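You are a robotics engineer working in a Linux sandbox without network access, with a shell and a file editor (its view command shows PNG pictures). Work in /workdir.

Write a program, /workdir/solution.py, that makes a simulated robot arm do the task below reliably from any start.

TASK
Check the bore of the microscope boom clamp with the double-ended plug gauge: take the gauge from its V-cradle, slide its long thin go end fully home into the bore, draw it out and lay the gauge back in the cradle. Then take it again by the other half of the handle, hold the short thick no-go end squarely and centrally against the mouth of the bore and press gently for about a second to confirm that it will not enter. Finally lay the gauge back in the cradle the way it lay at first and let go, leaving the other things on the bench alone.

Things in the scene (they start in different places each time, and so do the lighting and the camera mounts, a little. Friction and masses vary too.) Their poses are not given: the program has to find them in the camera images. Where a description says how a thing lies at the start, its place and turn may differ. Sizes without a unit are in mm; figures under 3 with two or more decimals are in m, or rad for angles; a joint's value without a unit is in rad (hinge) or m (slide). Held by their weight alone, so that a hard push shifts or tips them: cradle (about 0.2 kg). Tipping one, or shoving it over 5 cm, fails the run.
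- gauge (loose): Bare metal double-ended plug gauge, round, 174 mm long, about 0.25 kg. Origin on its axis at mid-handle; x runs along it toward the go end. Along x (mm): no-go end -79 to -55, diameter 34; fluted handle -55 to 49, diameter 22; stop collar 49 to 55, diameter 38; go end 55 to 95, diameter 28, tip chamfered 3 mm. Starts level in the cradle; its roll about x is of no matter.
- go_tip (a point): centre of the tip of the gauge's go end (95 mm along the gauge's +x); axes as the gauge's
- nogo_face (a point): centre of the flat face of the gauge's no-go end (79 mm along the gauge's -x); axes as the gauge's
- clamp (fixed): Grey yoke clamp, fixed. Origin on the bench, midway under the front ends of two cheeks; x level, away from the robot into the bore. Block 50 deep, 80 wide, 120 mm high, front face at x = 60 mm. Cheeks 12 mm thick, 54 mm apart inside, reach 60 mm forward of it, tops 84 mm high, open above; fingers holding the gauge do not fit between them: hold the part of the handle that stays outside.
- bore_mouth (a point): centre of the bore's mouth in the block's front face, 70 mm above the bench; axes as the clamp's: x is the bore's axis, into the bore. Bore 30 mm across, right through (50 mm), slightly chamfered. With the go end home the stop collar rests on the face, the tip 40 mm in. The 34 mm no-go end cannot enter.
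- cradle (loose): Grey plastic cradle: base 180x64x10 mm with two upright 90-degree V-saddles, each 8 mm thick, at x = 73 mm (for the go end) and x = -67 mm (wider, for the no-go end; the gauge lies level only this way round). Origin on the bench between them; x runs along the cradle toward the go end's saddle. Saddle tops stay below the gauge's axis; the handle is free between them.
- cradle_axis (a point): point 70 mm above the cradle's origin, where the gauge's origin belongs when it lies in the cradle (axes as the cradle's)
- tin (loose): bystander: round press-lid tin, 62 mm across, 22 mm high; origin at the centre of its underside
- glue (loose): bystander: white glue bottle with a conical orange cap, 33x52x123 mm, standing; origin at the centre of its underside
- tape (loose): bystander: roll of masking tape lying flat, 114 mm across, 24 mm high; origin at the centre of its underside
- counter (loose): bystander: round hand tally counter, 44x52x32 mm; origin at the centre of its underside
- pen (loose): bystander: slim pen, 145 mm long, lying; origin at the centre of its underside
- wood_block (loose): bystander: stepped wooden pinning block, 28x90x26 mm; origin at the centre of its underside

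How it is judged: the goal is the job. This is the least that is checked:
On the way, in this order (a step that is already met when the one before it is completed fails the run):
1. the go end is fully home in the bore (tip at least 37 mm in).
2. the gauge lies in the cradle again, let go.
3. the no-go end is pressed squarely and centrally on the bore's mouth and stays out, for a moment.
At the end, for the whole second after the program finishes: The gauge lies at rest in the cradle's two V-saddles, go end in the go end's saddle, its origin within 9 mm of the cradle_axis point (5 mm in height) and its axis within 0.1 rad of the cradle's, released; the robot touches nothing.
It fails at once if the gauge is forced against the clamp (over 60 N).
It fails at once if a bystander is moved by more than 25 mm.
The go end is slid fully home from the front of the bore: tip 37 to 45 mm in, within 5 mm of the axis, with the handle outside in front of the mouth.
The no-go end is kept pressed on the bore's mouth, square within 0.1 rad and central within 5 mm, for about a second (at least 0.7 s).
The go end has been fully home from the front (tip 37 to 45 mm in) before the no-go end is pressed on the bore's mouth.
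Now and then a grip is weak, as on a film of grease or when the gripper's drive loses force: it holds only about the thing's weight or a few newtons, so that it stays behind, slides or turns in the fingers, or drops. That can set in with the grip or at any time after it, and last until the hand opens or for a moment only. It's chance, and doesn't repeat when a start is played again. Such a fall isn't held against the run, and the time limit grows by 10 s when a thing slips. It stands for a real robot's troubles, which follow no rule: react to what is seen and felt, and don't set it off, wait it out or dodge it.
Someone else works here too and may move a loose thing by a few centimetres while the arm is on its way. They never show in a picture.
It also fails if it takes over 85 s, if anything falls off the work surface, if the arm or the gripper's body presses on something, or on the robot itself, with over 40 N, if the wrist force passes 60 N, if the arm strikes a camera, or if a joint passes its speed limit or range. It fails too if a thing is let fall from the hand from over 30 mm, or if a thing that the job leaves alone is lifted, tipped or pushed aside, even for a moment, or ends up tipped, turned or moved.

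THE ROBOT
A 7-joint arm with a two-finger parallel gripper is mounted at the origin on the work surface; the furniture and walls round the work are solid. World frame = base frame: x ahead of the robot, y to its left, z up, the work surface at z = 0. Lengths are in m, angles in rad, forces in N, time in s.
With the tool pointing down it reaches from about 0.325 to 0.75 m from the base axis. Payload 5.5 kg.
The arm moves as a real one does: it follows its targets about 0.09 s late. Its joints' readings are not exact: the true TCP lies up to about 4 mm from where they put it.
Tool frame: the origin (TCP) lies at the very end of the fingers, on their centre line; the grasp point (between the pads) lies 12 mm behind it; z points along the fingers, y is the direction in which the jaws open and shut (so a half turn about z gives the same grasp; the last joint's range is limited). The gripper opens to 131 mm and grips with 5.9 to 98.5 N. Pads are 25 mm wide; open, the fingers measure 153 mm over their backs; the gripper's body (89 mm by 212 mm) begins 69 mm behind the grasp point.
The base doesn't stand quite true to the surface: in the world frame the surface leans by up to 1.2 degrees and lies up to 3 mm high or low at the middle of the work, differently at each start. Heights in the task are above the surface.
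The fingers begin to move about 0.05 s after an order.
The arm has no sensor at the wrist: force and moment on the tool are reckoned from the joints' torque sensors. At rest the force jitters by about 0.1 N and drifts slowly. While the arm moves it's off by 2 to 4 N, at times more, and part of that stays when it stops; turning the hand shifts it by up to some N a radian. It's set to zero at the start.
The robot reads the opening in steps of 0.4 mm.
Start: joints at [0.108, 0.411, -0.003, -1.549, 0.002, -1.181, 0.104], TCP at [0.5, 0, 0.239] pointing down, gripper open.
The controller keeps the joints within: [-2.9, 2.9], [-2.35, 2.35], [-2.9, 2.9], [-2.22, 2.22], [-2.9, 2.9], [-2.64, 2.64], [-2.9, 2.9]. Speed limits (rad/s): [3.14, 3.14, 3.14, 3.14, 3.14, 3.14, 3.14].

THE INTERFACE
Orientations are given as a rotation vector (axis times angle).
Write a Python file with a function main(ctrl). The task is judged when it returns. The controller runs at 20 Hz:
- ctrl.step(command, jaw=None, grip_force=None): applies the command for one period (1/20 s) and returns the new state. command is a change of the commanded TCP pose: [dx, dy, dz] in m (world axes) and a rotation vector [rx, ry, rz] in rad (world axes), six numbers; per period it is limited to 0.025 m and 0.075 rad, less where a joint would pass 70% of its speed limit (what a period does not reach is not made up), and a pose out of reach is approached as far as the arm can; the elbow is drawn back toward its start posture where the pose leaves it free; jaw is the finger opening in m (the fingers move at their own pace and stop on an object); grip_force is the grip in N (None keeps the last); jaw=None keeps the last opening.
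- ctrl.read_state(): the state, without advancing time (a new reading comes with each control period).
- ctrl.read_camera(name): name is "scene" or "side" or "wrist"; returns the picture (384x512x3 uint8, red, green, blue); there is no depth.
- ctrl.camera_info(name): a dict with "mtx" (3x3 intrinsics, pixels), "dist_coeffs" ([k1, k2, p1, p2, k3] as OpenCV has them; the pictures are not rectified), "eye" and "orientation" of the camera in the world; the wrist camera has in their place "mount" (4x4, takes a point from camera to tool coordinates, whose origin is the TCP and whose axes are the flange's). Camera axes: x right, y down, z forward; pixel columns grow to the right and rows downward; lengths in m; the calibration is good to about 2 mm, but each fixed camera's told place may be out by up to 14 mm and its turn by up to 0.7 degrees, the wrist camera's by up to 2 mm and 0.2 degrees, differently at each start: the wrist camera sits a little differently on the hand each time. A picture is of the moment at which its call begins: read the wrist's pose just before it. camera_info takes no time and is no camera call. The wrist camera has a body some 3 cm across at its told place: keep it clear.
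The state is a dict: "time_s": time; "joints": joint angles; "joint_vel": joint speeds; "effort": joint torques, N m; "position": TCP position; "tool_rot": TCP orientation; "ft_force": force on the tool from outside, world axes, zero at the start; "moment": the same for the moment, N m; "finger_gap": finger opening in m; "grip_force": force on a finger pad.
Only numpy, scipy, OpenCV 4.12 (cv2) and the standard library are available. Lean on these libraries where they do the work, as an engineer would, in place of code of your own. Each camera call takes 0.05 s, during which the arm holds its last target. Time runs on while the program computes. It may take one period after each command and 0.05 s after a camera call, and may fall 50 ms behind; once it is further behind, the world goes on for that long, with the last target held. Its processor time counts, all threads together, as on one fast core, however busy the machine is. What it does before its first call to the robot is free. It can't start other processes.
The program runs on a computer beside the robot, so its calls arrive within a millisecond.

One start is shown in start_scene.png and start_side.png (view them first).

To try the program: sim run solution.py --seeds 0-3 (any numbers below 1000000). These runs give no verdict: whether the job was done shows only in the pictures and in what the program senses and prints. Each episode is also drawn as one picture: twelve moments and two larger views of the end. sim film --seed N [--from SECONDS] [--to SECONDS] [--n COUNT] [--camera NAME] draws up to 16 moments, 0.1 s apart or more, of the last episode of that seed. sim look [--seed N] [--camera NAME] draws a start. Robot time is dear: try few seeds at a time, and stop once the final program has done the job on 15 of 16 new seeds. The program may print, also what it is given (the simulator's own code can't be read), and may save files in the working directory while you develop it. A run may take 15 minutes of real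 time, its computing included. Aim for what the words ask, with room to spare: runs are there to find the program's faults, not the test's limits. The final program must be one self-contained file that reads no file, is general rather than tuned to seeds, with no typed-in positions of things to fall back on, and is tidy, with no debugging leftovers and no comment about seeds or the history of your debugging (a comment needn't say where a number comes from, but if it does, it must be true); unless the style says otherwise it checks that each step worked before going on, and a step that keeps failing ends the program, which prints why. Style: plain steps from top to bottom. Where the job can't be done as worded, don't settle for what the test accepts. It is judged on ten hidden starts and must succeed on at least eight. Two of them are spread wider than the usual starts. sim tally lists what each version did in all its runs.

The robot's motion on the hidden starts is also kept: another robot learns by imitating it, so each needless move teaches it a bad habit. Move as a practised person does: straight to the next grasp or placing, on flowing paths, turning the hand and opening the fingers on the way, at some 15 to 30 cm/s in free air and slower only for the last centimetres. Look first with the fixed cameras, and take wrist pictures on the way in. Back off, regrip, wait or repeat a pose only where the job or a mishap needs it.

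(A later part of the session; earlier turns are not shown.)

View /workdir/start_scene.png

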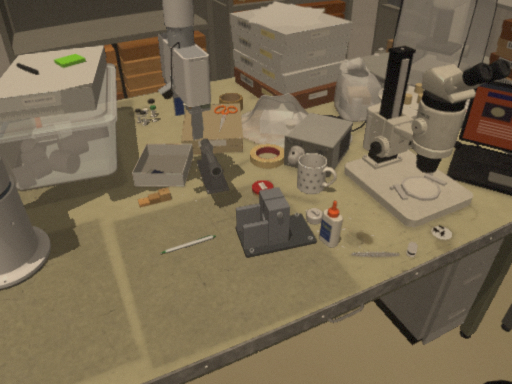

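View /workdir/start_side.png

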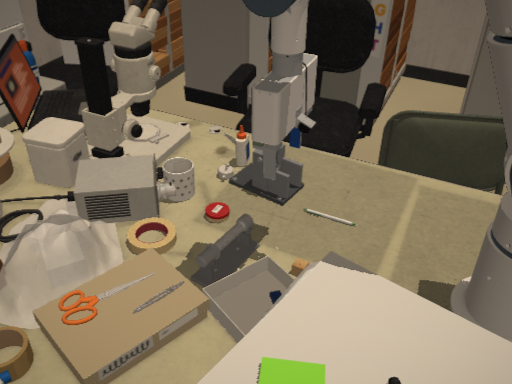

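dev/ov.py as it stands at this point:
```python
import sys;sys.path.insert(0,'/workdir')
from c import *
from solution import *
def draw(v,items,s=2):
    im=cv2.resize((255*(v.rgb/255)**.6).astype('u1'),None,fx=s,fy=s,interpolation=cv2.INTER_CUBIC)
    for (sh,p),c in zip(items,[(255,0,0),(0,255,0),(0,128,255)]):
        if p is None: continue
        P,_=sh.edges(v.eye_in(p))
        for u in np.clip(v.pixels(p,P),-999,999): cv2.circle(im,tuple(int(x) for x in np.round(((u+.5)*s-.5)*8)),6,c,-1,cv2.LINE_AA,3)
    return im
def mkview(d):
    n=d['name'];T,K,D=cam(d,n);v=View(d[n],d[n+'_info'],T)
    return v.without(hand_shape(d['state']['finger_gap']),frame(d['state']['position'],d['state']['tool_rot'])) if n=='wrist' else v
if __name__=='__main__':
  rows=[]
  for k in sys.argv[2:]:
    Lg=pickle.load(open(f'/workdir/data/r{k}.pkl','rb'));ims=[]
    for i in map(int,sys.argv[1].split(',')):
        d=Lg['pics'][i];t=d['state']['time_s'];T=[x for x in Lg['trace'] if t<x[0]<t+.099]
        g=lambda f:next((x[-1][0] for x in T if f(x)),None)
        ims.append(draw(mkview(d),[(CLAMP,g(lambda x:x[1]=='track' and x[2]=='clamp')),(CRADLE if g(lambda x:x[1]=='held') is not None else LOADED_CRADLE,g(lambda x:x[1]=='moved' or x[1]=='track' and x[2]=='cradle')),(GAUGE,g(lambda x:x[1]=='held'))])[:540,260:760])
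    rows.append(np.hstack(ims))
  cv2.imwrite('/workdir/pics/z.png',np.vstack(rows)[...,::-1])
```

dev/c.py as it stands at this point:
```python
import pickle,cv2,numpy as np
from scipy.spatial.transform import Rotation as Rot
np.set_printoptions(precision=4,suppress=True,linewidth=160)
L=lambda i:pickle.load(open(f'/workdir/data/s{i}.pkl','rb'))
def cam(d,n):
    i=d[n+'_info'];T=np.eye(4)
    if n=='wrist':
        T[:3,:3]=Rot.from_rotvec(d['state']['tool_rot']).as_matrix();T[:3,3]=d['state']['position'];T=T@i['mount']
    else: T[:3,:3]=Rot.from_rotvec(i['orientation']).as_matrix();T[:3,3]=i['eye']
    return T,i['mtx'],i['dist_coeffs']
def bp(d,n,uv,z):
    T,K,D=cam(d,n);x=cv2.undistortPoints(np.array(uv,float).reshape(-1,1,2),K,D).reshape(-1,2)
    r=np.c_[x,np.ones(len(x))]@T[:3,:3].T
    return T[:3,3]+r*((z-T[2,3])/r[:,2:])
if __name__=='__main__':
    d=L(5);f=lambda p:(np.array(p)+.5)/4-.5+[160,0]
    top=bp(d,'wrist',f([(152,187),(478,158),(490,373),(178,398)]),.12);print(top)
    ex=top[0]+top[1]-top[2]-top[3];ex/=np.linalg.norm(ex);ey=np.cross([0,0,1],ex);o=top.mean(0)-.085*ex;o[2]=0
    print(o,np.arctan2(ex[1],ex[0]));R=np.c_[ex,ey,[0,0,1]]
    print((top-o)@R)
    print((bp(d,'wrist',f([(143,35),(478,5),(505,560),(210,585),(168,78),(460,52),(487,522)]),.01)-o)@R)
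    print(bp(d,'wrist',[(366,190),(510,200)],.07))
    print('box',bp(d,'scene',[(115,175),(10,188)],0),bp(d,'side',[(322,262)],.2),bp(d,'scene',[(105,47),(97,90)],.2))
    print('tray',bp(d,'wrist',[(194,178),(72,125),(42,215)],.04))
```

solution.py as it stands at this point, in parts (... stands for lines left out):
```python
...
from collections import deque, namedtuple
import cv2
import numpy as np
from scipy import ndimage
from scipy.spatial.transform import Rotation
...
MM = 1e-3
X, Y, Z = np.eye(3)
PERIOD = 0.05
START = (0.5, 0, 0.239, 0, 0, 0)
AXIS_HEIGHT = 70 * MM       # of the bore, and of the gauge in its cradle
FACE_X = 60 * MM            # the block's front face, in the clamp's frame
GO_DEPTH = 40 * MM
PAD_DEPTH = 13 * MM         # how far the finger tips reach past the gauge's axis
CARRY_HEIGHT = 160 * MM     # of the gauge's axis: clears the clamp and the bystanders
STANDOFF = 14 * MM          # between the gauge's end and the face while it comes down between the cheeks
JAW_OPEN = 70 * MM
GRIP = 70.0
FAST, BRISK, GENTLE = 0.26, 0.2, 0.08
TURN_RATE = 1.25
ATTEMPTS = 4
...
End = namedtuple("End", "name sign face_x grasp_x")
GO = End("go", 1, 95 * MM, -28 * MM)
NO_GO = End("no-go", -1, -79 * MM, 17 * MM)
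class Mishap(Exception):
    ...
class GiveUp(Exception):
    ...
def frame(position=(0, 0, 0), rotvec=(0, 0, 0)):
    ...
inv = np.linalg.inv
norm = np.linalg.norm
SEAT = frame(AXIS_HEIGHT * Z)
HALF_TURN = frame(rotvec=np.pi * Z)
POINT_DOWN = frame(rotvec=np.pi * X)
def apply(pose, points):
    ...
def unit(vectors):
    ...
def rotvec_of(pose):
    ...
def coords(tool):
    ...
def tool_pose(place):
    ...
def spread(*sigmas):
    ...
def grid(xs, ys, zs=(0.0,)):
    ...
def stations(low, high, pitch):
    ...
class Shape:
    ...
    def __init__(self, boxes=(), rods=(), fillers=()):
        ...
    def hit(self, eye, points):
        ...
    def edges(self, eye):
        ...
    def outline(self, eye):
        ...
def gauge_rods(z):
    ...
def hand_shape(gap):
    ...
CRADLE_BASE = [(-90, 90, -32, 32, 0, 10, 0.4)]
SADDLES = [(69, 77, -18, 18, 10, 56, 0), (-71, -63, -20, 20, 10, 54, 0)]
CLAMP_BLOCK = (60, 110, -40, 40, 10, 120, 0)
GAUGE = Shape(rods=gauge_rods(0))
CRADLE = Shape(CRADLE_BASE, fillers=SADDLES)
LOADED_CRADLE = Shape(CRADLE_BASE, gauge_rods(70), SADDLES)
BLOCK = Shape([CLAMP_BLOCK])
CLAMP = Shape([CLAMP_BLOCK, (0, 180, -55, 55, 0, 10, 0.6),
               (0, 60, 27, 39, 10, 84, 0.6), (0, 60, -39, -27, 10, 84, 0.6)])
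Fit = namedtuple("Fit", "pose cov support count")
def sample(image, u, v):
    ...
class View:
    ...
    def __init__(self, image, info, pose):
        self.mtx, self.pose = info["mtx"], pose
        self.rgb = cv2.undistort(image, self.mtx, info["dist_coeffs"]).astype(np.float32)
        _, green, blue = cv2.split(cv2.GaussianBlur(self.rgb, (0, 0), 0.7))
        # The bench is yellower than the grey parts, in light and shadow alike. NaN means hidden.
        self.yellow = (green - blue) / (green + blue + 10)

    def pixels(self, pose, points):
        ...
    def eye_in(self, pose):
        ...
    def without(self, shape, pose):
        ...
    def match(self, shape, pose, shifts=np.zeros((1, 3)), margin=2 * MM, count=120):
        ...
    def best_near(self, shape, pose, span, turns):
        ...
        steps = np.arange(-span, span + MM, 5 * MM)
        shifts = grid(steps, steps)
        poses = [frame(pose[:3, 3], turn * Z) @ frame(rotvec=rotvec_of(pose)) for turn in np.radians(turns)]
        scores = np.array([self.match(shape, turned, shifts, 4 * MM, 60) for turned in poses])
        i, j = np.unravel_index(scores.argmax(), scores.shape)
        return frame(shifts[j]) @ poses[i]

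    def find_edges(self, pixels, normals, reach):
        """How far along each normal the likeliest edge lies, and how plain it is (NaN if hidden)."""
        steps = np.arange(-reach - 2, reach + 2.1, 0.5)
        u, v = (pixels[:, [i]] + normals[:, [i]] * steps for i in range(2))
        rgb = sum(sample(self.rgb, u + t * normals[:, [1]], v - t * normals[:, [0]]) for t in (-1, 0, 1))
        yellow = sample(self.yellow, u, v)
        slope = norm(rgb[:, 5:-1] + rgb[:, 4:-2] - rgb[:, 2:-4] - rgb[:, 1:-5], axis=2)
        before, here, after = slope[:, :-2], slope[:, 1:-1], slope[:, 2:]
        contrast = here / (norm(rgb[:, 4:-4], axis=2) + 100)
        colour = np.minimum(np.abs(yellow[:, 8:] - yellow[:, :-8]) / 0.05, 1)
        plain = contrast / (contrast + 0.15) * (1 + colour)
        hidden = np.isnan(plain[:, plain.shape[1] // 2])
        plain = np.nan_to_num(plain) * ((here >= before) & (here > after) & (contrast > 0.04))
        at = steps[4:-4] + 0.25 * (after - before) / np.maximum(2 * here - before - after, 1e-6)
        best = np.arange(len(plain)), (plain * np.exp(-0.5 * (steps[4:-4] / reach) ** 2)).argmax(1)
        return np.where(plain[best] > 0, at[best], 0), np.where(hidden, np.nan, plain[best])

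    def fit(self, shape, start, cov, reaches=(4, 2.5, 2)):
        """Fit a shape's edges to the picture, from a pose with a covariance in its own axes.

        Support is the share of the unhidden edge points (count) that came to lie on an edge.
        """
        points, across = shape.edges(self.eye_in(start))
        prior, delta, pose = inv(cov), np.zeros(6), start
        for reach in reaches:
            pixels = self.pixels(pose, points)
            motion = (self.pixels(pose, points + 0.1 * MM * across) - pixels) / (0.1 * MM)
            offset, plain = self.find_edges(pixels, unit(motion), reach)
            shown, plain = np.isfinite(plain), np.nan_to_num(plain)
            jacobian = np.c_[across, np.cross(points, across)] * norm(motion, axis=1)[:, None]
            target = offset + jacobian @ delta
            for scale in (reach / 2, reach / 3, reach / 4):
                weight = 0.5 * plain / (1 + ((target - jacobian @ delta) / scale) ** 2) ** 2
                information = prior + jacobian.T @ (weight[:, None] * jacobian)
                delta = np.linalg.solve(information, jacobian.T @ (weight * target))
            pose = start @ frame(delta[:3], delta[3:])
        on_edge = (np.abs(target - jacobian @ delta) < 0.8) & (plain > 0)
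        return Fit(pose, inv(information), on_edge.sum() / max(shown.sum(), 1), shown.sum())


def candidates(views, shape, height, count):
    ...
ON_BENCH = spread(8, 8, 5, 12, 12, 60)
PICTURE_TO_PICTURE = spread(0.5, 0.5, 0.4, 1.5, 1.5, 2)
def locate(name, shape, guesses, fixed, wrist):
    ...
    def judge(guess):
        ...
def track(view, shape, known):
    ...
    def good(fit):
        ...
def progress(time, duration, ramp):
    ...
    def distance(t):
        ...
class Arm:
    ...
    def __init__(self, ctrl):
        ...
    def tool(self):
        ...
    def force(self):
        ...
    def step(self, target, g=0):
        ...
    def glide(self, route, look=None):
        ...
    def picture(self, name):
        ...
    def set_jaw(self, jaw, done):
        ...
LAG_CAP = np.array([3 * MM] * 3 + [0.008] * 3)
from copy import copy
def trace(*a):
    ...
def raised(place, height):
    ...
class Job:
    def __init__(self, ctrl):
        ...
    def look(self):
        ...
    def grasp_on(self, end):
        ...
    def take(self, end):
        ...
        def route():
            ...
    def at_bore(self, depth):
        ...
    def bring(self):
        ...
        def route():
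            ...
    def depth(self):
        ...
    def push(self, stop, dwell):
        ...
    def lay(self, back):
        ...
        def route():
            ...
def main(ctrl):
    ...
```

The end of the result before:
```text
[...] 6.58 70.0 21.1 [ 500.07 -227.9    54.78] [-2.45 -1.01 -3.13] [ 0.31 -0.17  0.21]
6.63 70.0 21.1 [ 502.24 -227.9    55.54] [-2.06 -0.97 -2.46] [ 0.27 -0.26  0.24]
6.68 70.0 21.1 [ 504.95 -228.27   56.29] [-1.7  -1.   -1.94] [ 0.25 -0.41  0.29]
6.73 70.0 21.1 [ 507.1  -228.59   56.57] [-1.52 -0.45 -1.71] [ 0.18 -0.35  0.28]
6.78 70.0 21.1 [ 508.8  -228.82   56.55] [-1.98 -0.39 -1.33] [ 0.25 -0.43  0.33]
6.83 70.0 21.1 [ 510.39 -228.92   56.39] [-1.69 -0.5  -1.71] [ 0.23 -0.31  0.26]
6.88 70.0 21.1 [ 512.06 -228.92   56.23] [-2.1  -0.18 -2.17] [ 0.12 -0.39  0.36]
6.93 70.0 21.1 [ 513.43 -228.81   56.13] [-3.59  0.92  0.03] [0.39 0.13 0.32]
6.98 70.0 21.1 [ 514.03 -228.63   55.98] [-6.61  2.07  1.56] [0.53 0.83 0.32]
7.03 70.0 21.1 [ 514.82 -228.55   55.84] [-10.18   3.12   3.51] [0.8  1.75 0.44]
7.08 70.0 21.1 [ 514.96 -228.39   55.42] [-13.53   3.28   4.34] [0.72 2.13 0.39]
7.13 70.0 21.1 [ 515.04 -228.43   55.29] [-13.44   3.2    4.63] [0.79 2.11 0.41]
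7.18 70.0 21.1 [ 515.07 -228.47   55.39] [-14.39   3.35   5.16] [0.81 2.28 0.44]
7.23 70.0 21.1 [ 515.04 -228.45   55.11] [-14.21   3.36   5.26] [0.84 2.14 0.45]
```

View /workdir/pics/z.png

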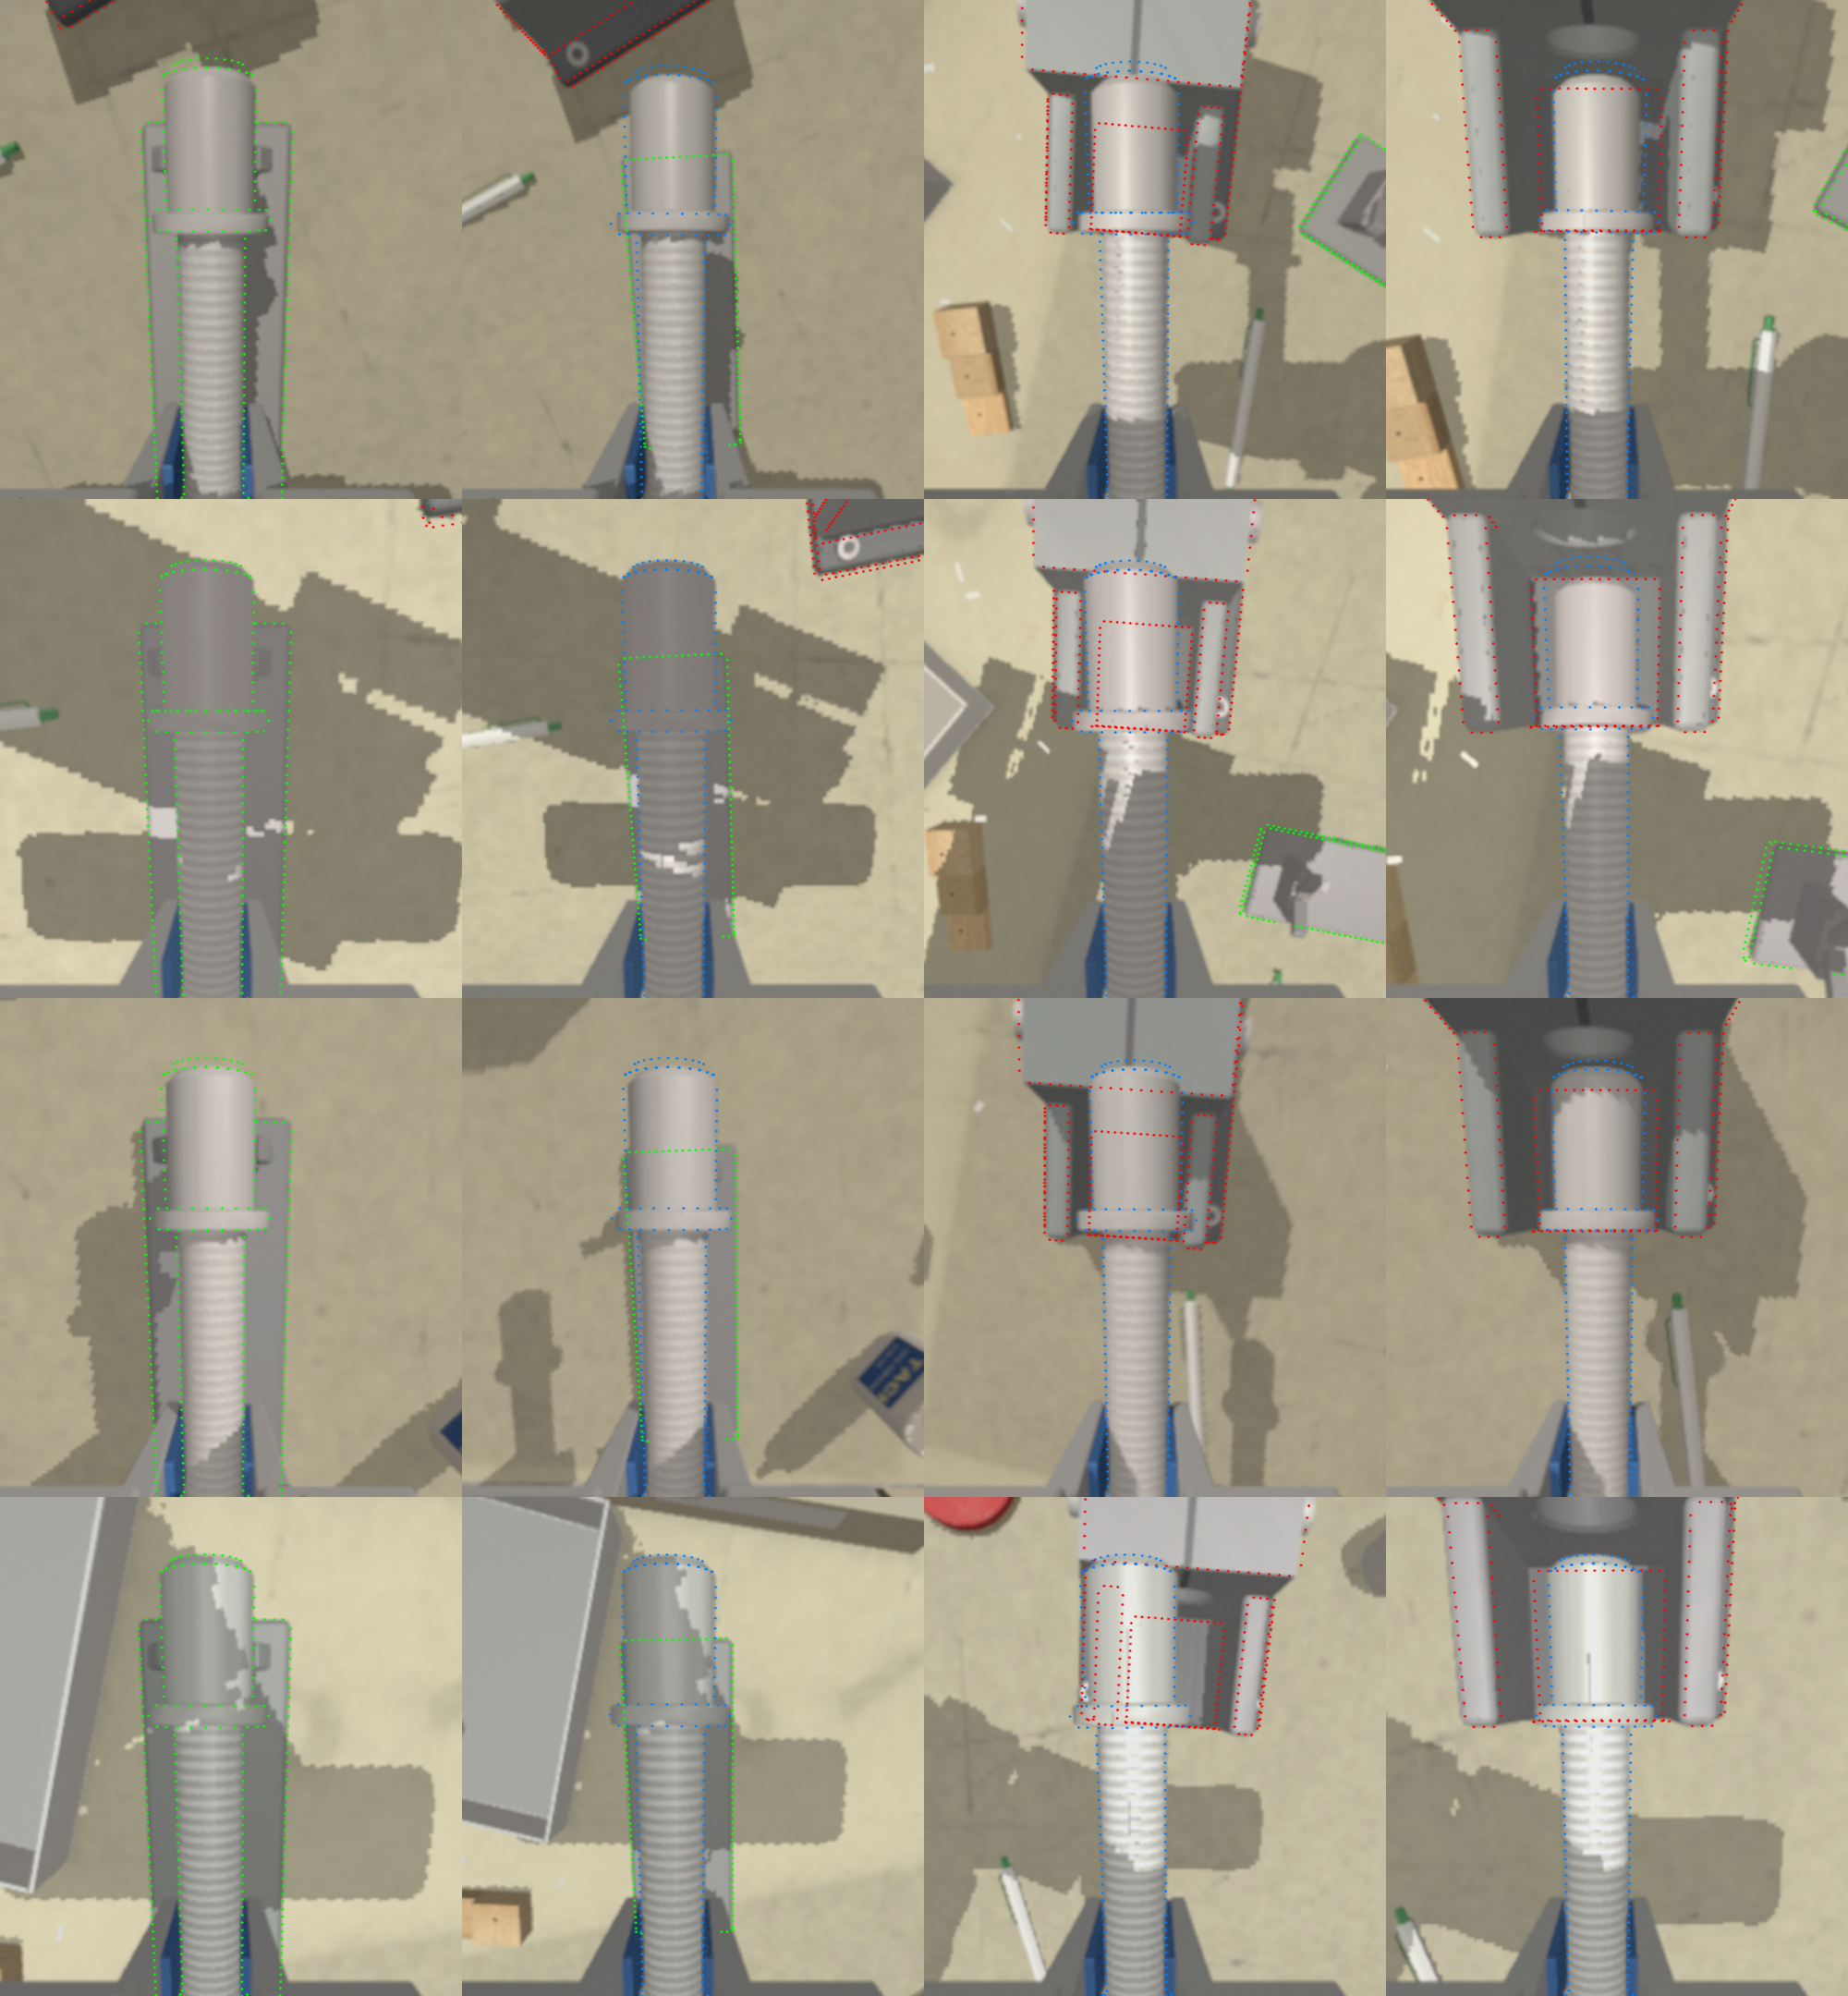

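```bash
cd /workdir/dev; cat > ov2.py <<'E'
from ov import *
ims=[]
for k,i in ((11,5),(6,5),(2,5),(0,5),(12,8),(11,8),(0,8),(7,8)):
    Lg=pickle.load(open(f'/workdir/data/r{k}.pkl','rb'))
    d=Lg['pics'][i];t=d['state']['time_s'];T=[x for x in Lg['trace'] if t<x[0]<t+.099]
    g=lambda f:next((x[-1][0] for x in T if f(x)),None)
    im=draw(mkview(d),[(CLAMP,g(lambda x:x[1]=='track' and x[2]=='clamp')),(LOADED_CRADLE,g(lambda x:x[1]=='track' and x[2]=='cradle') if i==5 else None)],4 if i==5 else 3)
    ims.append(im[80:680,730:1230] if i==5 else im[:420,490:990])
cv2.imwrite('/workdir/pics/z.png',np.vstack([np.hstack(ims[:4]),np.hstack(ims[4:])])[...,::-1])
E
python3 ov2.py
```

View /workdir/pics/z.png

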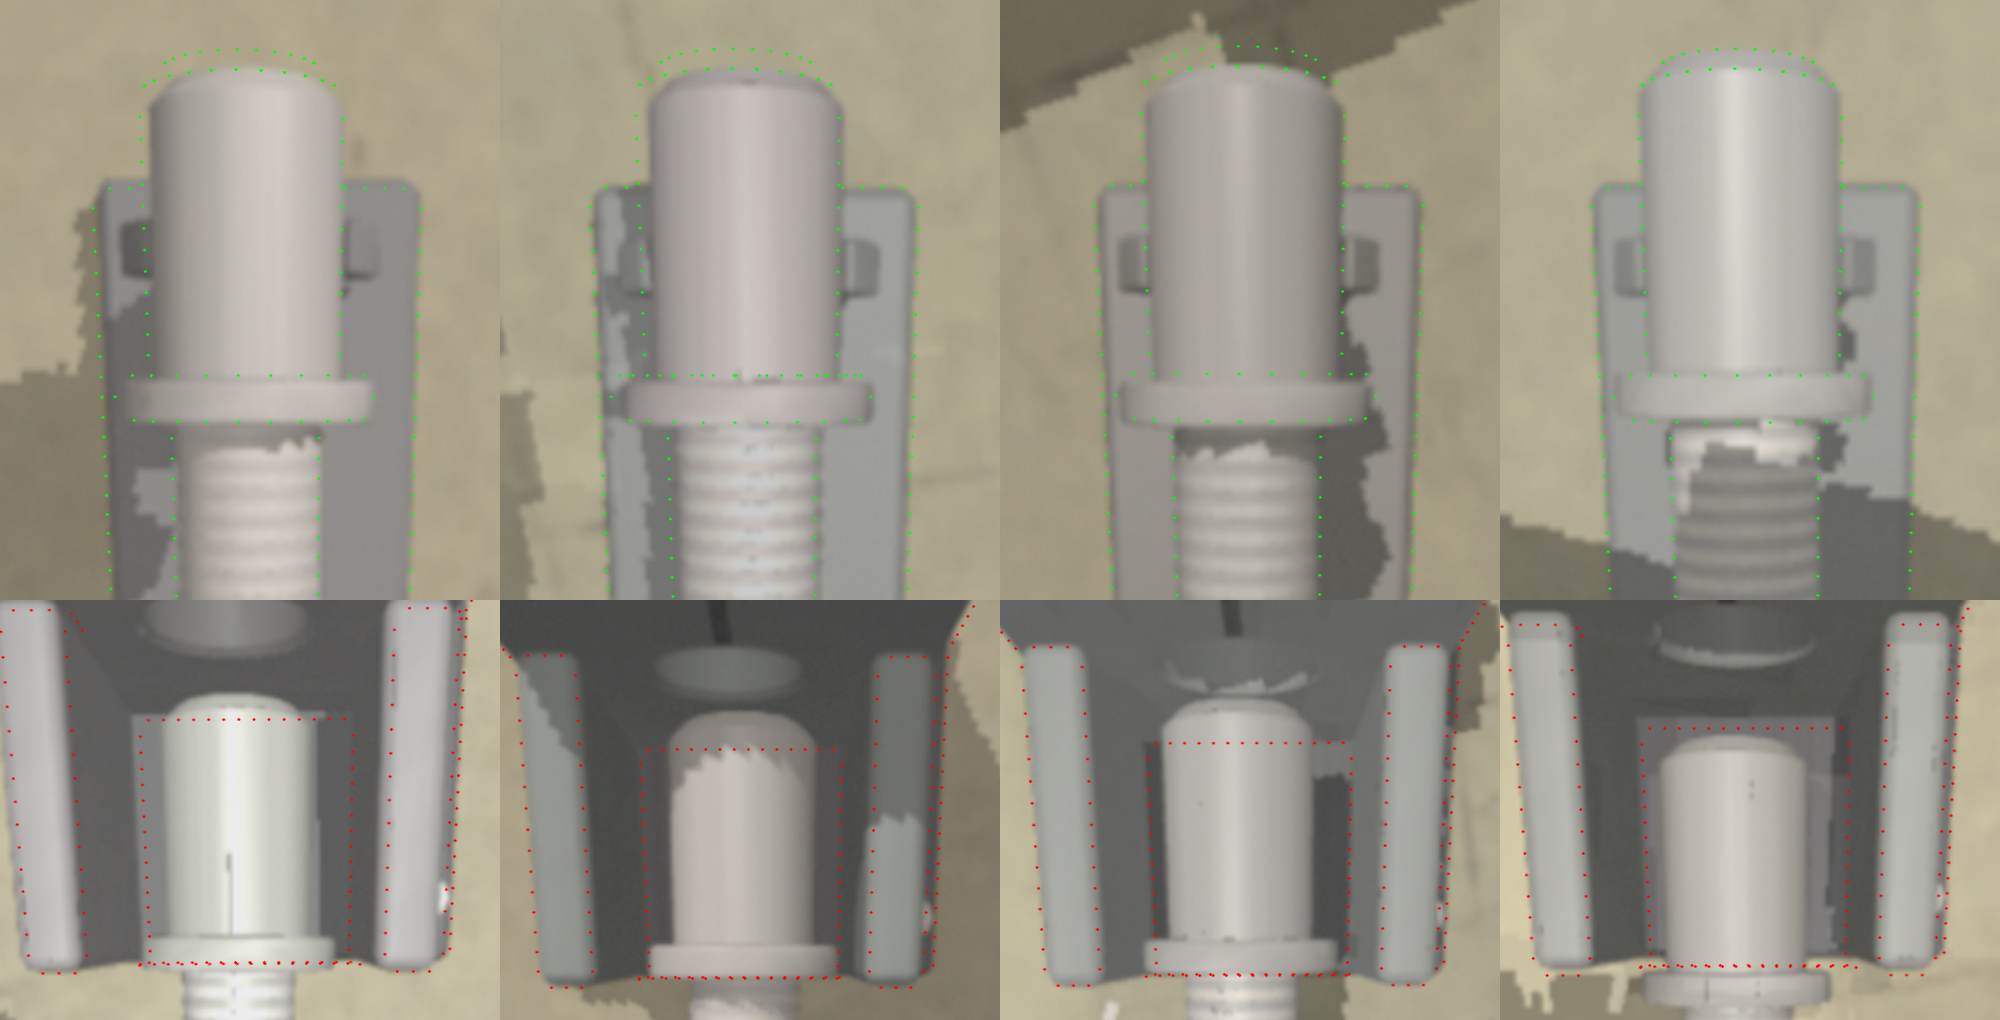

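```bash
cd /workdir; python3 - <<'E'
s=open('solution.py').read()
a=s.index('    def find_edges');b=s.index('    def fit(self')
s=s[:a]+'''    def find_edges(self, pixels, normals, reach):
        """How far along each normal the likeliest edge lies, and how plain it is (NaN if hidden)."""
        steps = np.arange(-reach - 2, reach + 2.1, 0.5)
        u, v = (pixels[:, [i]] + normals[:, [i]] * steps for i in range(2))
        rgb = sum(sample(self.rgb, u + t * normals[:, [1]], v - t * normals[:, [0]]) for t in (-1, 0, 1))
        yellow = sample(self.yellow, u, v)
        change = rgb[:, 5:-1] + rgb[:, 4:-2] - rgb[:, 2:-4] - rgb[:, 1:-5]
        # Against the bench only the change of hue counts: shading on a rounded rim would shift the edge.
        rows, greyest = np.arange(len(u)), np.nan_to_num(yellow, nan=1).argmin(1)
        grey = unit(rgb[rows, greyest])[:, None]
        on_bench = np.abs(yellow[:, [-1]] - yellow[:, [0]]) > 0.045
        slope = np.where(on_bench, 6 * norm(np.cross(change, grey), axis=2), norm(change, axis=2))
        before, here, after = slope[:, :-2], slope[:, 1:-1], slope[:, 2:]
        contrast = here / (norm(rgb[:, 4:-4], axis=2) + 100)
        colour = np.minimum(np.abs(yellow[:, 8:] - yellow[:, :-8]) / 0.05, 1)
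        plain = contrast / (contrast + 0.15) * (1 + colour)
        hidden = np.isnan(plain[:, plain.shape[1] // 2])
        plain = np.nan_to_num(plain) * ((here >= before) & (here > after) & (contrast > 0.04))
        at = steps[4:-4] + 0.25 * (after - before) / np.maximum(2 * here - before - after, 1e-6)
        best = rows, (plain * np.exp(-0.5 * (steps[4:-4] / reach) ** 2)).argmax(1)
        return np.where(plain[best] > 0, at[best], 0), np.where(hidden, np.nan, plain[best])

    def edge_match(self, shape, pose, shifts):
        """For each shift of the pose, the mean contrast across the shape's edges."""
        points, across = shape.edges(self.eye_in(pose))
        step = 1.2 * norm(self.eye_in(pose)) / self.mtx[0, 0] * across
        moves = (shifts @ self.pose[:3, :3] @ self.mtx.T).astype(np.float32)
        sides = []
        for side in (points + step, points - step):
            image = (apply(inv(self.pose) @ pose, side) @ self.mtx.T).astype(np.float32)
            u, v, w = (moves[:, [i]] + image[:, i] for i in range(3))
            sides.append(sample(self.tone, u / w, v / w) + 0j if 0 else (sample(self.tone, u / w, v / w), sample(self.yellow, u / w, v / w)))
        contrast = np.hypot(sides[0][0] - sides[1][0], 8 * (sides[0][1] - sides[1][1]))
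        return np.nan_to_num(contrast / (contrast + 0.2), nan=0.25).mean(1)

'''+s[b:]
s=s.replace('''        self.yellow = (green - blue) / (green + blue + 10)
''','''        self.yellow = (green - blue) / (green + blue + 10)
        self.tone = np.log(self.rgb[..., 1] + 20)
''')
open('solution.py','w').write(s)
E
cd dev; cat > e1.py <<'E'
from ov import *
import solution as so
np.set_printoptions(precision=1,suppress=True,linewidth=220)
def search(v,sh,p,xs,ys,zs):
    g=grid(xs,ys,zs)*MM@p[:3,:3].T;return frame(g[v.edge_match(sh,p,g).argmax()])@p
A=np.arange
def ff(v,sh,p,cov):
    f=v.fit(sh,p,cov,(3,2,2)); return v.fit(sh,f.pose,cov,(2,2))
if __name__=='__main__':
 for sh in (0,.4):
  CR=Shape([(-90,90,-32,32,0,10,sh)],fillers=SADDLES);print('shift',sh)
  for k in (0,1,2,3,6,7,11,12):
    Lg=pickle.load(open(f'/workdir/data/r{k}.pkl','rb'))
    p0=[x for x in Lg['trace'] if x[1]=='track' and x[2]=='cradle'][2][3][0]
    zc=[];zg=[];xg=[];su=[]
    for i in (2,3,4,5,17,18,19):
        d=Lg['pics'][i];v=mkview(d)
        g=search(v,GAUGE,p0@SEAT,A(-10,10.1),A(-4,4.1),A(-8,9,2));fg=ff(v,GAUGE,g,spread(3,3,8,1,5,20))
        w=v.without(GAUGE,fg.pose)
        c=search(w,CR,p0,A(-5,5.1),A(-4,4.1),A(-8,9,2));fc=ff(w,CR,c,spread(3,3,8,5,5,20))
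        zc.append(fc.pose[2,3]*1e3);zg.append(fg.pose[2,3]*1e3-70);xg.append((inv(fc.pose)@fg.pose)[0,3]*1e3);su.append(int(fg.support*100))
    print(k,np.array(zc),np.array(zg),np.array(xg),su)
E
OMP_NUM_THREADS=1 python3 e1.py; python3 - <<'E'
from c import *
print([(i,round(d['state']['time_s'],1),round(d['state']['position'][2],3),round(d['state']['finger_gap'],2)) for i,d in enumerate(pickle.load(open('/workdir/data/r0.pkl','rb'))['pics'])])
E
```

```text
shift 0
0 [-3.1 -4.8 -4.5 -4.3 -3.9 -4.  -4.3] [-3.4 -1.2  0.5 -0.4 -1.1  9.2  2.2] [ 0.4 -0.5 -0.9 -0.7  0.2 -3.1 11.3] [66, 77, 84, 80, 98, 40, 17]
1 [-3.3 -5.2 -5.1 -5.1 -4.1 -4.5 -2.2] [-1.4 -2.4 -1.1 -4.4  9.3 -6.6  5.6] [-3.2 -3.9 -4.2 -3.4 -2.2 -6.2  1.4] [59, 69, 73, 73, 58, 48, 25]
2 [-7.4 -9.2 -8.5 -8.4 -7.5 -8.  -3.5] [ -1.9  -3.5  -4.9  -5.3   5.4   6.6 -11.6] [ 1.8 -0.9 -2.  -1.7 -2.1 -3.7  6.1] [64, 47, 78, 74, 48, 45, 18]
3 [ -9.2 -10.6 -10.5 -10.4 -10.1 -10.6 -10. ] [ -6.1  -4.7  -7.5  -7.7  -7.1  -2.8 -18.6] [ 0.9  1.9 -0.1 -0.1 -2.6 -4.4 11.8] [75, 71, 76, 73, 79, 42, 29]
6 [-0.2 -0.9 -0.9 -0.9  0.  -0.8 -0.3] [ 6.9  2.4  0.9  1.3 14.9  5.3  4.9] [ 1.1 -1.6 -1.1 -1.3 -1.5 -2.4 -7.3] [67, 66, 67, 67, 55, 43, 32]
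7 [-2.8 -6.4 -6.  -5.7 -5.6 -6.1 -4.3] [-2.   1.  -2.5 -2.  -8.2 10.5  6.9] [-5.9 -3.2 -5.2 -5.3 -7.8 -1.4 -6.6] [74, 63, 64, 66, 73, 48, 31]
11 [ -5.3  -9.2  -9.   -8.5  -7.1  -6.5 -11.1] [-6.9 -3.9 -7.9 -6.4  0.9  3.5 -2.8] [-2.8 -2.2 -3.  -3.1 -0.  -6.6 -4.3] [77, 66, 83, 77, 78, 43, 19]
12 [ -7.7  -6.8  -6.4  -6.2  -5.3  -6.5 -11.9] [-4.  -2.8 -3.  -4.5 -8.2  2.9 -9.5] [  0.3   0.1   0.2   0.6  -0.1  -0.6 -10.5] [62, 60, 61, 69, 76, 43, 39]
shift 0.4
0 [ 0.9 -0.5 -1.1 -1.  -0.6  0.3  0.4] [-3.4 -1.2  0.5 -0.4 -1.1  9.2  2.2] [-1.6 -0.5 -0.8 -0.6  0.3 -3.1  9.1] [66, 77, 84, 80, 98, 40, 17]
1 [ 1.9 -1.1 -1.8 -1.7 -0.8 -0.2  0.8] [-1.4 -2.4 -1.1 -4.4  9.3 -6.6  5.6] [-6.6 -4.  -4.2 -3.3 -2.1 -6.1 -0.3] [59, 69, 73, 73, 58, 48, 25]
2 [-2.8 -5.1 -5.1 -5.1 -4.3 -3.6 -5.8] [ -1.9  -3.5  -4.9  -5.3   5.4   6.6 -11.6] [ 0.2 -1.1 -1.9 -1.7 -2.  -3.8  9.3] [64, 47, 78, 74, 48, 45, 18]
3 [-7.9 -6.4 -7.1 -7.2 -6.8 -6.2 -8.9] [ -6.1  -4.7  -7.5  -7.7  -7.1  -2.8 -18.6] [ 0.7  1.8 -0.  -0.  -2.6 -6.3 11.5] [75, 71, 76, 73, 79, 42, 29]
6 [4.7 3.1 2.6 2.4 3.3 3.5 3.7] [ 6.9  2.4  0.9  1.3 14.9  5.3  4.9] [-0.1 -1.9 -1.1 -1.2 -1.4 -2.2 -5.9] [67, 66, 67, 67, 55, 43, 32]
7 [-1.4 -2.1 -2.6 -2.4 -2.3 -1.9 -3.2] [-2.   1.  -2.5 -2.  -8.2 10.5  6.9] [-6.1 -3.3 -5.1 -5.3 -7.7 -1.3 -6.8] [74, 63, 64, 66, 73, 48, 31]
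11 [ -1.7  -5.5  -5.6  -5.2  -3.8  -2.3 -10.1] [-6.9 -3.9 -7.9 -6.4  0.9  3.5 -2.8] [-4.9 -2.7 -2.9 -3.  -3.8 -5.6 -4.7] [77, 66, 83, 77, 78, 43, 19]
12 [-4.4 -3.  -3.  -3.  -2.  -2.3 -9. ] [-4.  -2.8 -3.  -4.5 -8.2  2.9 -9.5] [ 0.6  0.1  0.2  0.6  0.  -4.3 -8.5] [62, 60, 61, 69, 76, 43, 39]
[(0, 0.0, np.float64(0.236), 0.13), (1, 0.1, np.float64(0.236), 0.13), (2, 0.1, np.float64(0.236), 0.13), (3, 2.5, np.float64(0.148), 0.07), (4, 3.2, np.float64(0.062), 0.07), (5, 3.8, np.float64(0.057), 0.02), (6, 4.6, np.float64(0.135), 0.02), (7, 6.1, np.float64(0.144), 0.02), (8, 6.7, np.float64(0.073), 0.02), (9, 9.1, np.float64(0.06), 0.02), (10, 10.1, np.float64(0.066), 0.02), (11, 10.6, np.float64(0.139), 0.02), (12, 12.1, np.float64(0.145), 0.02), (13, 12.8, np.float64(0.066), 0.02), (14, 14.2, np.float64(0.116), 0.07), (15, 16.7, np.float64(0.127), 0.07), (16, 17.3, np.float64(0.063), 0.07), (17, 17.9, np.float64(0.057), 0.02), (18, 18.7, np.float64(0.137), 0.02), (19, 19.8, np.float64(0.147), 0.02), (20, 20.5, np.float64(0.07), 0.02), (21, 23.4, np.float64(0.06), 0.02), (22, 23.9, np.float64(0.139), 0.02), (23, 25.1, np.float64(0.142), 0.02), (24, 25.7, np.float64(0.069), 0.02), (25, 27.2, np.float64(0.14), 0.07)]
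```

```bash
cd /workdir/dev; cat > e2.py <<'E'
from e1 import *
from collections import defaultdict
CL=eval(sys.argv[1]) if len(sys.argv)>1 else CLAMP
res=defaultdict(list)
for k in (0,1,2,3,6,7,11,12):
    Lg=pickle.load(open(f'/workdir/data/r{k}.pkl','rb'))
    p0=[x for x in Lg['trace'] if x[1]=='track' and x[2]=='clamp'][-1][3][0]
    if k==6: p0=mkview(Lg['pics'][7]).best_near(CLAMP,p0,.03,(-3,0,3))
    p0=frame(p0[:3,3],[0,0,np.arctan2(p0[1,0],p0[0,0])])
    out=[]
    for i in (2,7,8,9,10,11,19,20,21,22):
        d=Lg['pics'][i];v=mkview(d);t=d['state']['time_s']
        for x in Lg['trace']:
            if t<x[0]<t+.099 and x[1]=='held':
                v=v.without(GAUGE,x[-1][0]).without(GAUGE,x[-1][0]@frame([-.005,0,0]))
        c=search(v,CL,p0,A(-4,4.1),A(-6,6.1),A(-8,9,2));f=ff(v,CL,c,spread(3,3,8,12,12,20))
        if i==2 and f.count>250 and f.support>.7: p0=f.pose
        out.append([*((apply(f.pose,np.array([.06,0,.07]))-apply(frame(p0[:3,3].round(2)),np.array([.06,0,.07])))*1e3),*(Rot.from_matrix(f.pose[:3,:3]).as_euler('ZYX')*1e3),f.support*100])
        if f.support>.6:
            P,a=CL.edges(v.eye_in(f.pose));px=v.pixels(f.pose,P);m=(v.pixels(f.pose,P+1e-4*a)-px)/1e-4
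            off,pl=v.find_edges(px,unit(m),2.5);mm=off/norm(m,axis=1)*1e3
            for p,aa,o,l in zip(P*1e3,a,mm,pl):
                if l>.3:
                    ax=int(abs(aa[1])>abs(aa[0]));q=[p[0],abs(p[1])][ax]
                    res[('xy'[ax],round(q,1),round(p[2],1),'far' if i==2 else 'near')].append(o/aa[ax]*(np.sign(p[1]) if ax else 1))
    print(k);print(np.array(out).T)
for k in sorted(res):
    if len(res[k])>40: print(k,len(res[k]),'%.2f %.2f'%(np.median(res[k]),np.subtract(*np.percentile(res[k],[75,25]))))
E
OMP_NUM_THREADS=1 python3 e2.py | sed 's/np.float64//g'
```

```text
0
[[  -0.3   -0.2   -0.4    0.4   -0.    -0.4   -0.2    0.2    0.3   -0.2]
 [  -8.5   -7.3   -7.8   -7.6   -7.9   -7.2   -8.    -7.6   -7.6   -8. ]
 [   3.3    4.2    5.6    2.3    4.7    4.8    2.6    2.     2.1    3.1]
 [-180.3 -180.9 -174.9 -178.1 -177.9 -180.9 -179.5 -179.4 -179.2 -180.4]
 [   6.1    3.3    2.5    4.3    3.1   -1.     6.2   10.     9.3    5.9]
 [   5.     3.    23.9    4.2   21.3    2.5    5.6    4.7    4.8    5.2]
 [  88.4   83.2   81.3   73.4   82.1   85.5   87.6   83.9   80.8   93.1]]
1
[[  4.7   5.4   5.9   6.    5.9   5.5   5.9   6.2   6.2   6. ]
 [ -0.5  -0.1  -0.8  -0.   -0.6  -0.3  -0.7  -0.   -0.   -0.8]
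 [ -4.6  -0.5   1.4  -2.5   0.3  -1.7  -2.6  -3.1  -2.9  -1.4]
 [-26.8 -26.9 -27.8 -25.8 -26.1 -27.6 -26.6 -26.7 -27.3 -27.6]
 [ 25.1  17.1  19.9  22.7  20.6  21.3  22.4  24.5  23.2  17.6]
 [ -1.3 -10.2  15.1 -11.1   8.8  -7.3  -9.9 -11.8 -11.5  -4.5]
 [ 75.4  77.2  63.2  66.5  68.9  82.7  84.3  75.2  73.   79.9]]
2
[[ -2.9  -3.2  -2.6  -2.4  -3.3  -3.2  -2.9  -2.4  -2.4  -2.6]
 [  9.2  10.6  11.1  10.9  11.   11.3  10.5  10.6  10.7   9.8]
 [  0.2  -0.3  -2.5  -2.1  -2.4   1.4  -1.6  -2.3  -1.7  -0.1]
 [173.1 171.3 175.9 174.9 174.  176.9 177.2 174.9 174.3 170.5]
 [ -1.4  -2.3  -2.    4.2   4.7  -1.7  -0.6   3.    1.9  -0.9]
 [  5.7   5.1   2.9   4.4   2.4  -3.3   6.6   4.8   4.6   8.6]
 [ 80.9  83.6  79.1  72.7  66.1  69.3  82.7  79.9  78.   93. ]]
3
[[ -0.7  -1.   -0.1   0.   -0.4  -1.   -0.5   0.1   0.1  -0.3]
 [ 15.1  17.1  16.9  16.9  17.3  17.3  16.1  16.7  16.7  16.1]
 [ -2.4  -1.5  -3.8  -4.5  -5.9  -2.1  -3.8  -4.2  -4.3  -2.8]
 [209.8 209.6 210.9 210.5 209.8 211.6 210.9 210.3 210.4 209.8]
 [-14.3 -18.3 -19.3  -9.2  -2.6 -19.7 -13.2 -11.6 -11.7 -16.7]
 [ -0.   -9.8  -1.5  -5.   -9.2  -8.5  -2.6  -4.2  -3.8   0.6]
 [ 89.5  83.4  76.7  86.7  75.7  83.   87.5  90.   90.8  81.8]]
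6
[[  -4.5   -5.7   -5.    -4.8   -5.1   -6.    -5.7   -5.1   -5.1   -5.6]
 [  -5.2    0.1    0.    -0.2    0.6   -0.1   -0.5   -0.3   -0.3   -0.5]
 [   1.9    3.7    2.     1.9    3.2    3.8    2.7    1.9    1.6    2.4]
 [-153.6 -155.6 -158.  -159.3 -156.6 -155.  -156.6 -157.6 -157.1 -156.8]
 [  11.    20.1   21.7   21.6   14.6   12.4   22.7   23.8   26.7   23.3]
 [ -19.9   -4.   -13.5  -10.2  -10.     4.4   -0.9  -10.7  -11.8   -3.1]
 [  78.6   97.3   89.4   92.2   67.    75.8   95.6   89.9   86.8   94.9]]
7
[[ -1.9  -1.5  -0.7  -0.1  -0.4  -1.3  -1.   -0.6  -0.4  -1. ]
 [  4.8   6.9   6.7   6.2   6.6   6.7   5.7   5.8   6.3   5.5]
 [  3.    4.7   1.8   2.4   1.5   4.3   1.8   4.1   1.9   3.2]
 [ 33.9  32.7  34.   34.9  32.4  33.9  33.4  36.4  34.2  33.6]
 [ -2.8 -10.   -5.9  -8.6  -2.3  -9.8  -1.2  -6.7  -1.3  -4.7]
 [ 10.5  -2.4   4.4   5.7   3.9  -0.2   5.4  19.3   6.9  10.6]
 [ 93.4  85.8  79.2  63.3  79.7  79.1  81.8  73.3  87.4  83. ]]
11
[[  3.4   2.4   3.7   3.6   2.7   4.1   2.5   3.7   3.7   4. ]
 [  9.   11.1  11.4  11.2  11.4  11.2  11.9  10.9  11.    9.4]
 [ -4.1  -5.7  -8.5  -6.9  -7.   -3.7  -7.5  -7.7  -6.2  -6.3]
 [173.2 164.3 169.8 172.4 171.8 178.1 179.9 172.9 172.4 161.2]
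 [ -0.7  -6.    2.5   4.2   3.6   2.1   3.4   2.1   1.2   1.3]
 [-20.9 -16.4 -19.3 -16.4 -20.6 -21.8 -12.9 -16.7 -16.5 -20.3]
 [ 91.1  82.7  80.7  76.9  64.5  78.9  72.5  88.   78.9  74.7]]
12
[[ -4.4  -6.   -4.9  -5.1  -5.6  -5.4  -5.2  -4.9  -4.5  -5.1]
 [ -3.5  -0.8  -1.5  -1.2  -1.3   0.4  -1.   -1.4  -0.7  -0.9]
 [ -0.    6.6   5.3   4.5   5.    3.8   2.2   4.6   1.4   2.1]
 [-30.3 -22.6 -29.6 -25.  -26.6 -28.3 -29.5 -26.4 -29.6 -29.4]
 [ -3.9 -15.7  -8.3 -14.3  -1.   -8.5  -6.1 -13.2  -4.7  -5.5]
 [-23.2   2.6  11.1   5.4  10.9 -23.  -12.3   4.3 -15.2 -12.3]
 [ 70.   75.7  87.3  80.4  70.9  79.5  80.6  76.7  80.9  81.3]]
('x', (0.0), (0.0), 'far') 54 0.04 0.30
('x', (0.0), (0.0), 'near') 176 0.26 1.47
('x', (0.0), (10.0), 'near') 52 0.10 1.18
('x', (0.6), (9.4), 'far') 148 -0.21 0.57
('x', (0.6), (9.4), 'near') 428 -0.19 0.55
('x', (0.6), (83.4), 'far') 42 0.28 1.24
('x', (0.6), (83.4), 'near') 401 0.08 0.35
('x', (59.4), (83.4), 'near') 329 0.52 0.26
('x', (60.0), (10.0), 'near') 158 0.08 0.46
('x', (60.0), (120.0), 'far') 126 -0.02 0.11
('x', (60.0), (120.0), 'near') 747 -0.02 0.06
('x', (110.0), (120.0), 'far') 98 -0.00 0.09
('x', (110.0), (120.0), 'near') 58 0.03 0.17
('x', (179.4), (9.4), 'far') 122 -0.01 0.08
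('y', (27.0), (10.0), 'far') 78 0.51 0.70
('y', (27.0), (10.0), 'near') 1043 0.25 0.63
('y', (27.6), (83.4), 'far') 212 -0.13 0.55
('y', (27.6), (83.4), 'near') 1591 -0.21 0.30
('y', (38.4), (83.4), 'far') 219 -0.06 0.48
('y', (38.4), (83.4), 'near') 1931 0.02 0.16
('y', (39.0), (10.0), 'far') 87 -0.81 1.50
('y', (40.0), (10.0), 'far') 52 -0.12 0.74
('y', (40.0), (120.0), 'far') 149 -0.07 0.52
('y', (40.0), (120.0), 'near') 613 0.03 0.19
('y', (54.4), (9.4), 'far') 399 0.22 0.56
('y', (54.4), (9.4), 'near') 1832 -0.01 0.16
('y', (55.0), (0.0), 'far') 251 -0.12 0.22
```

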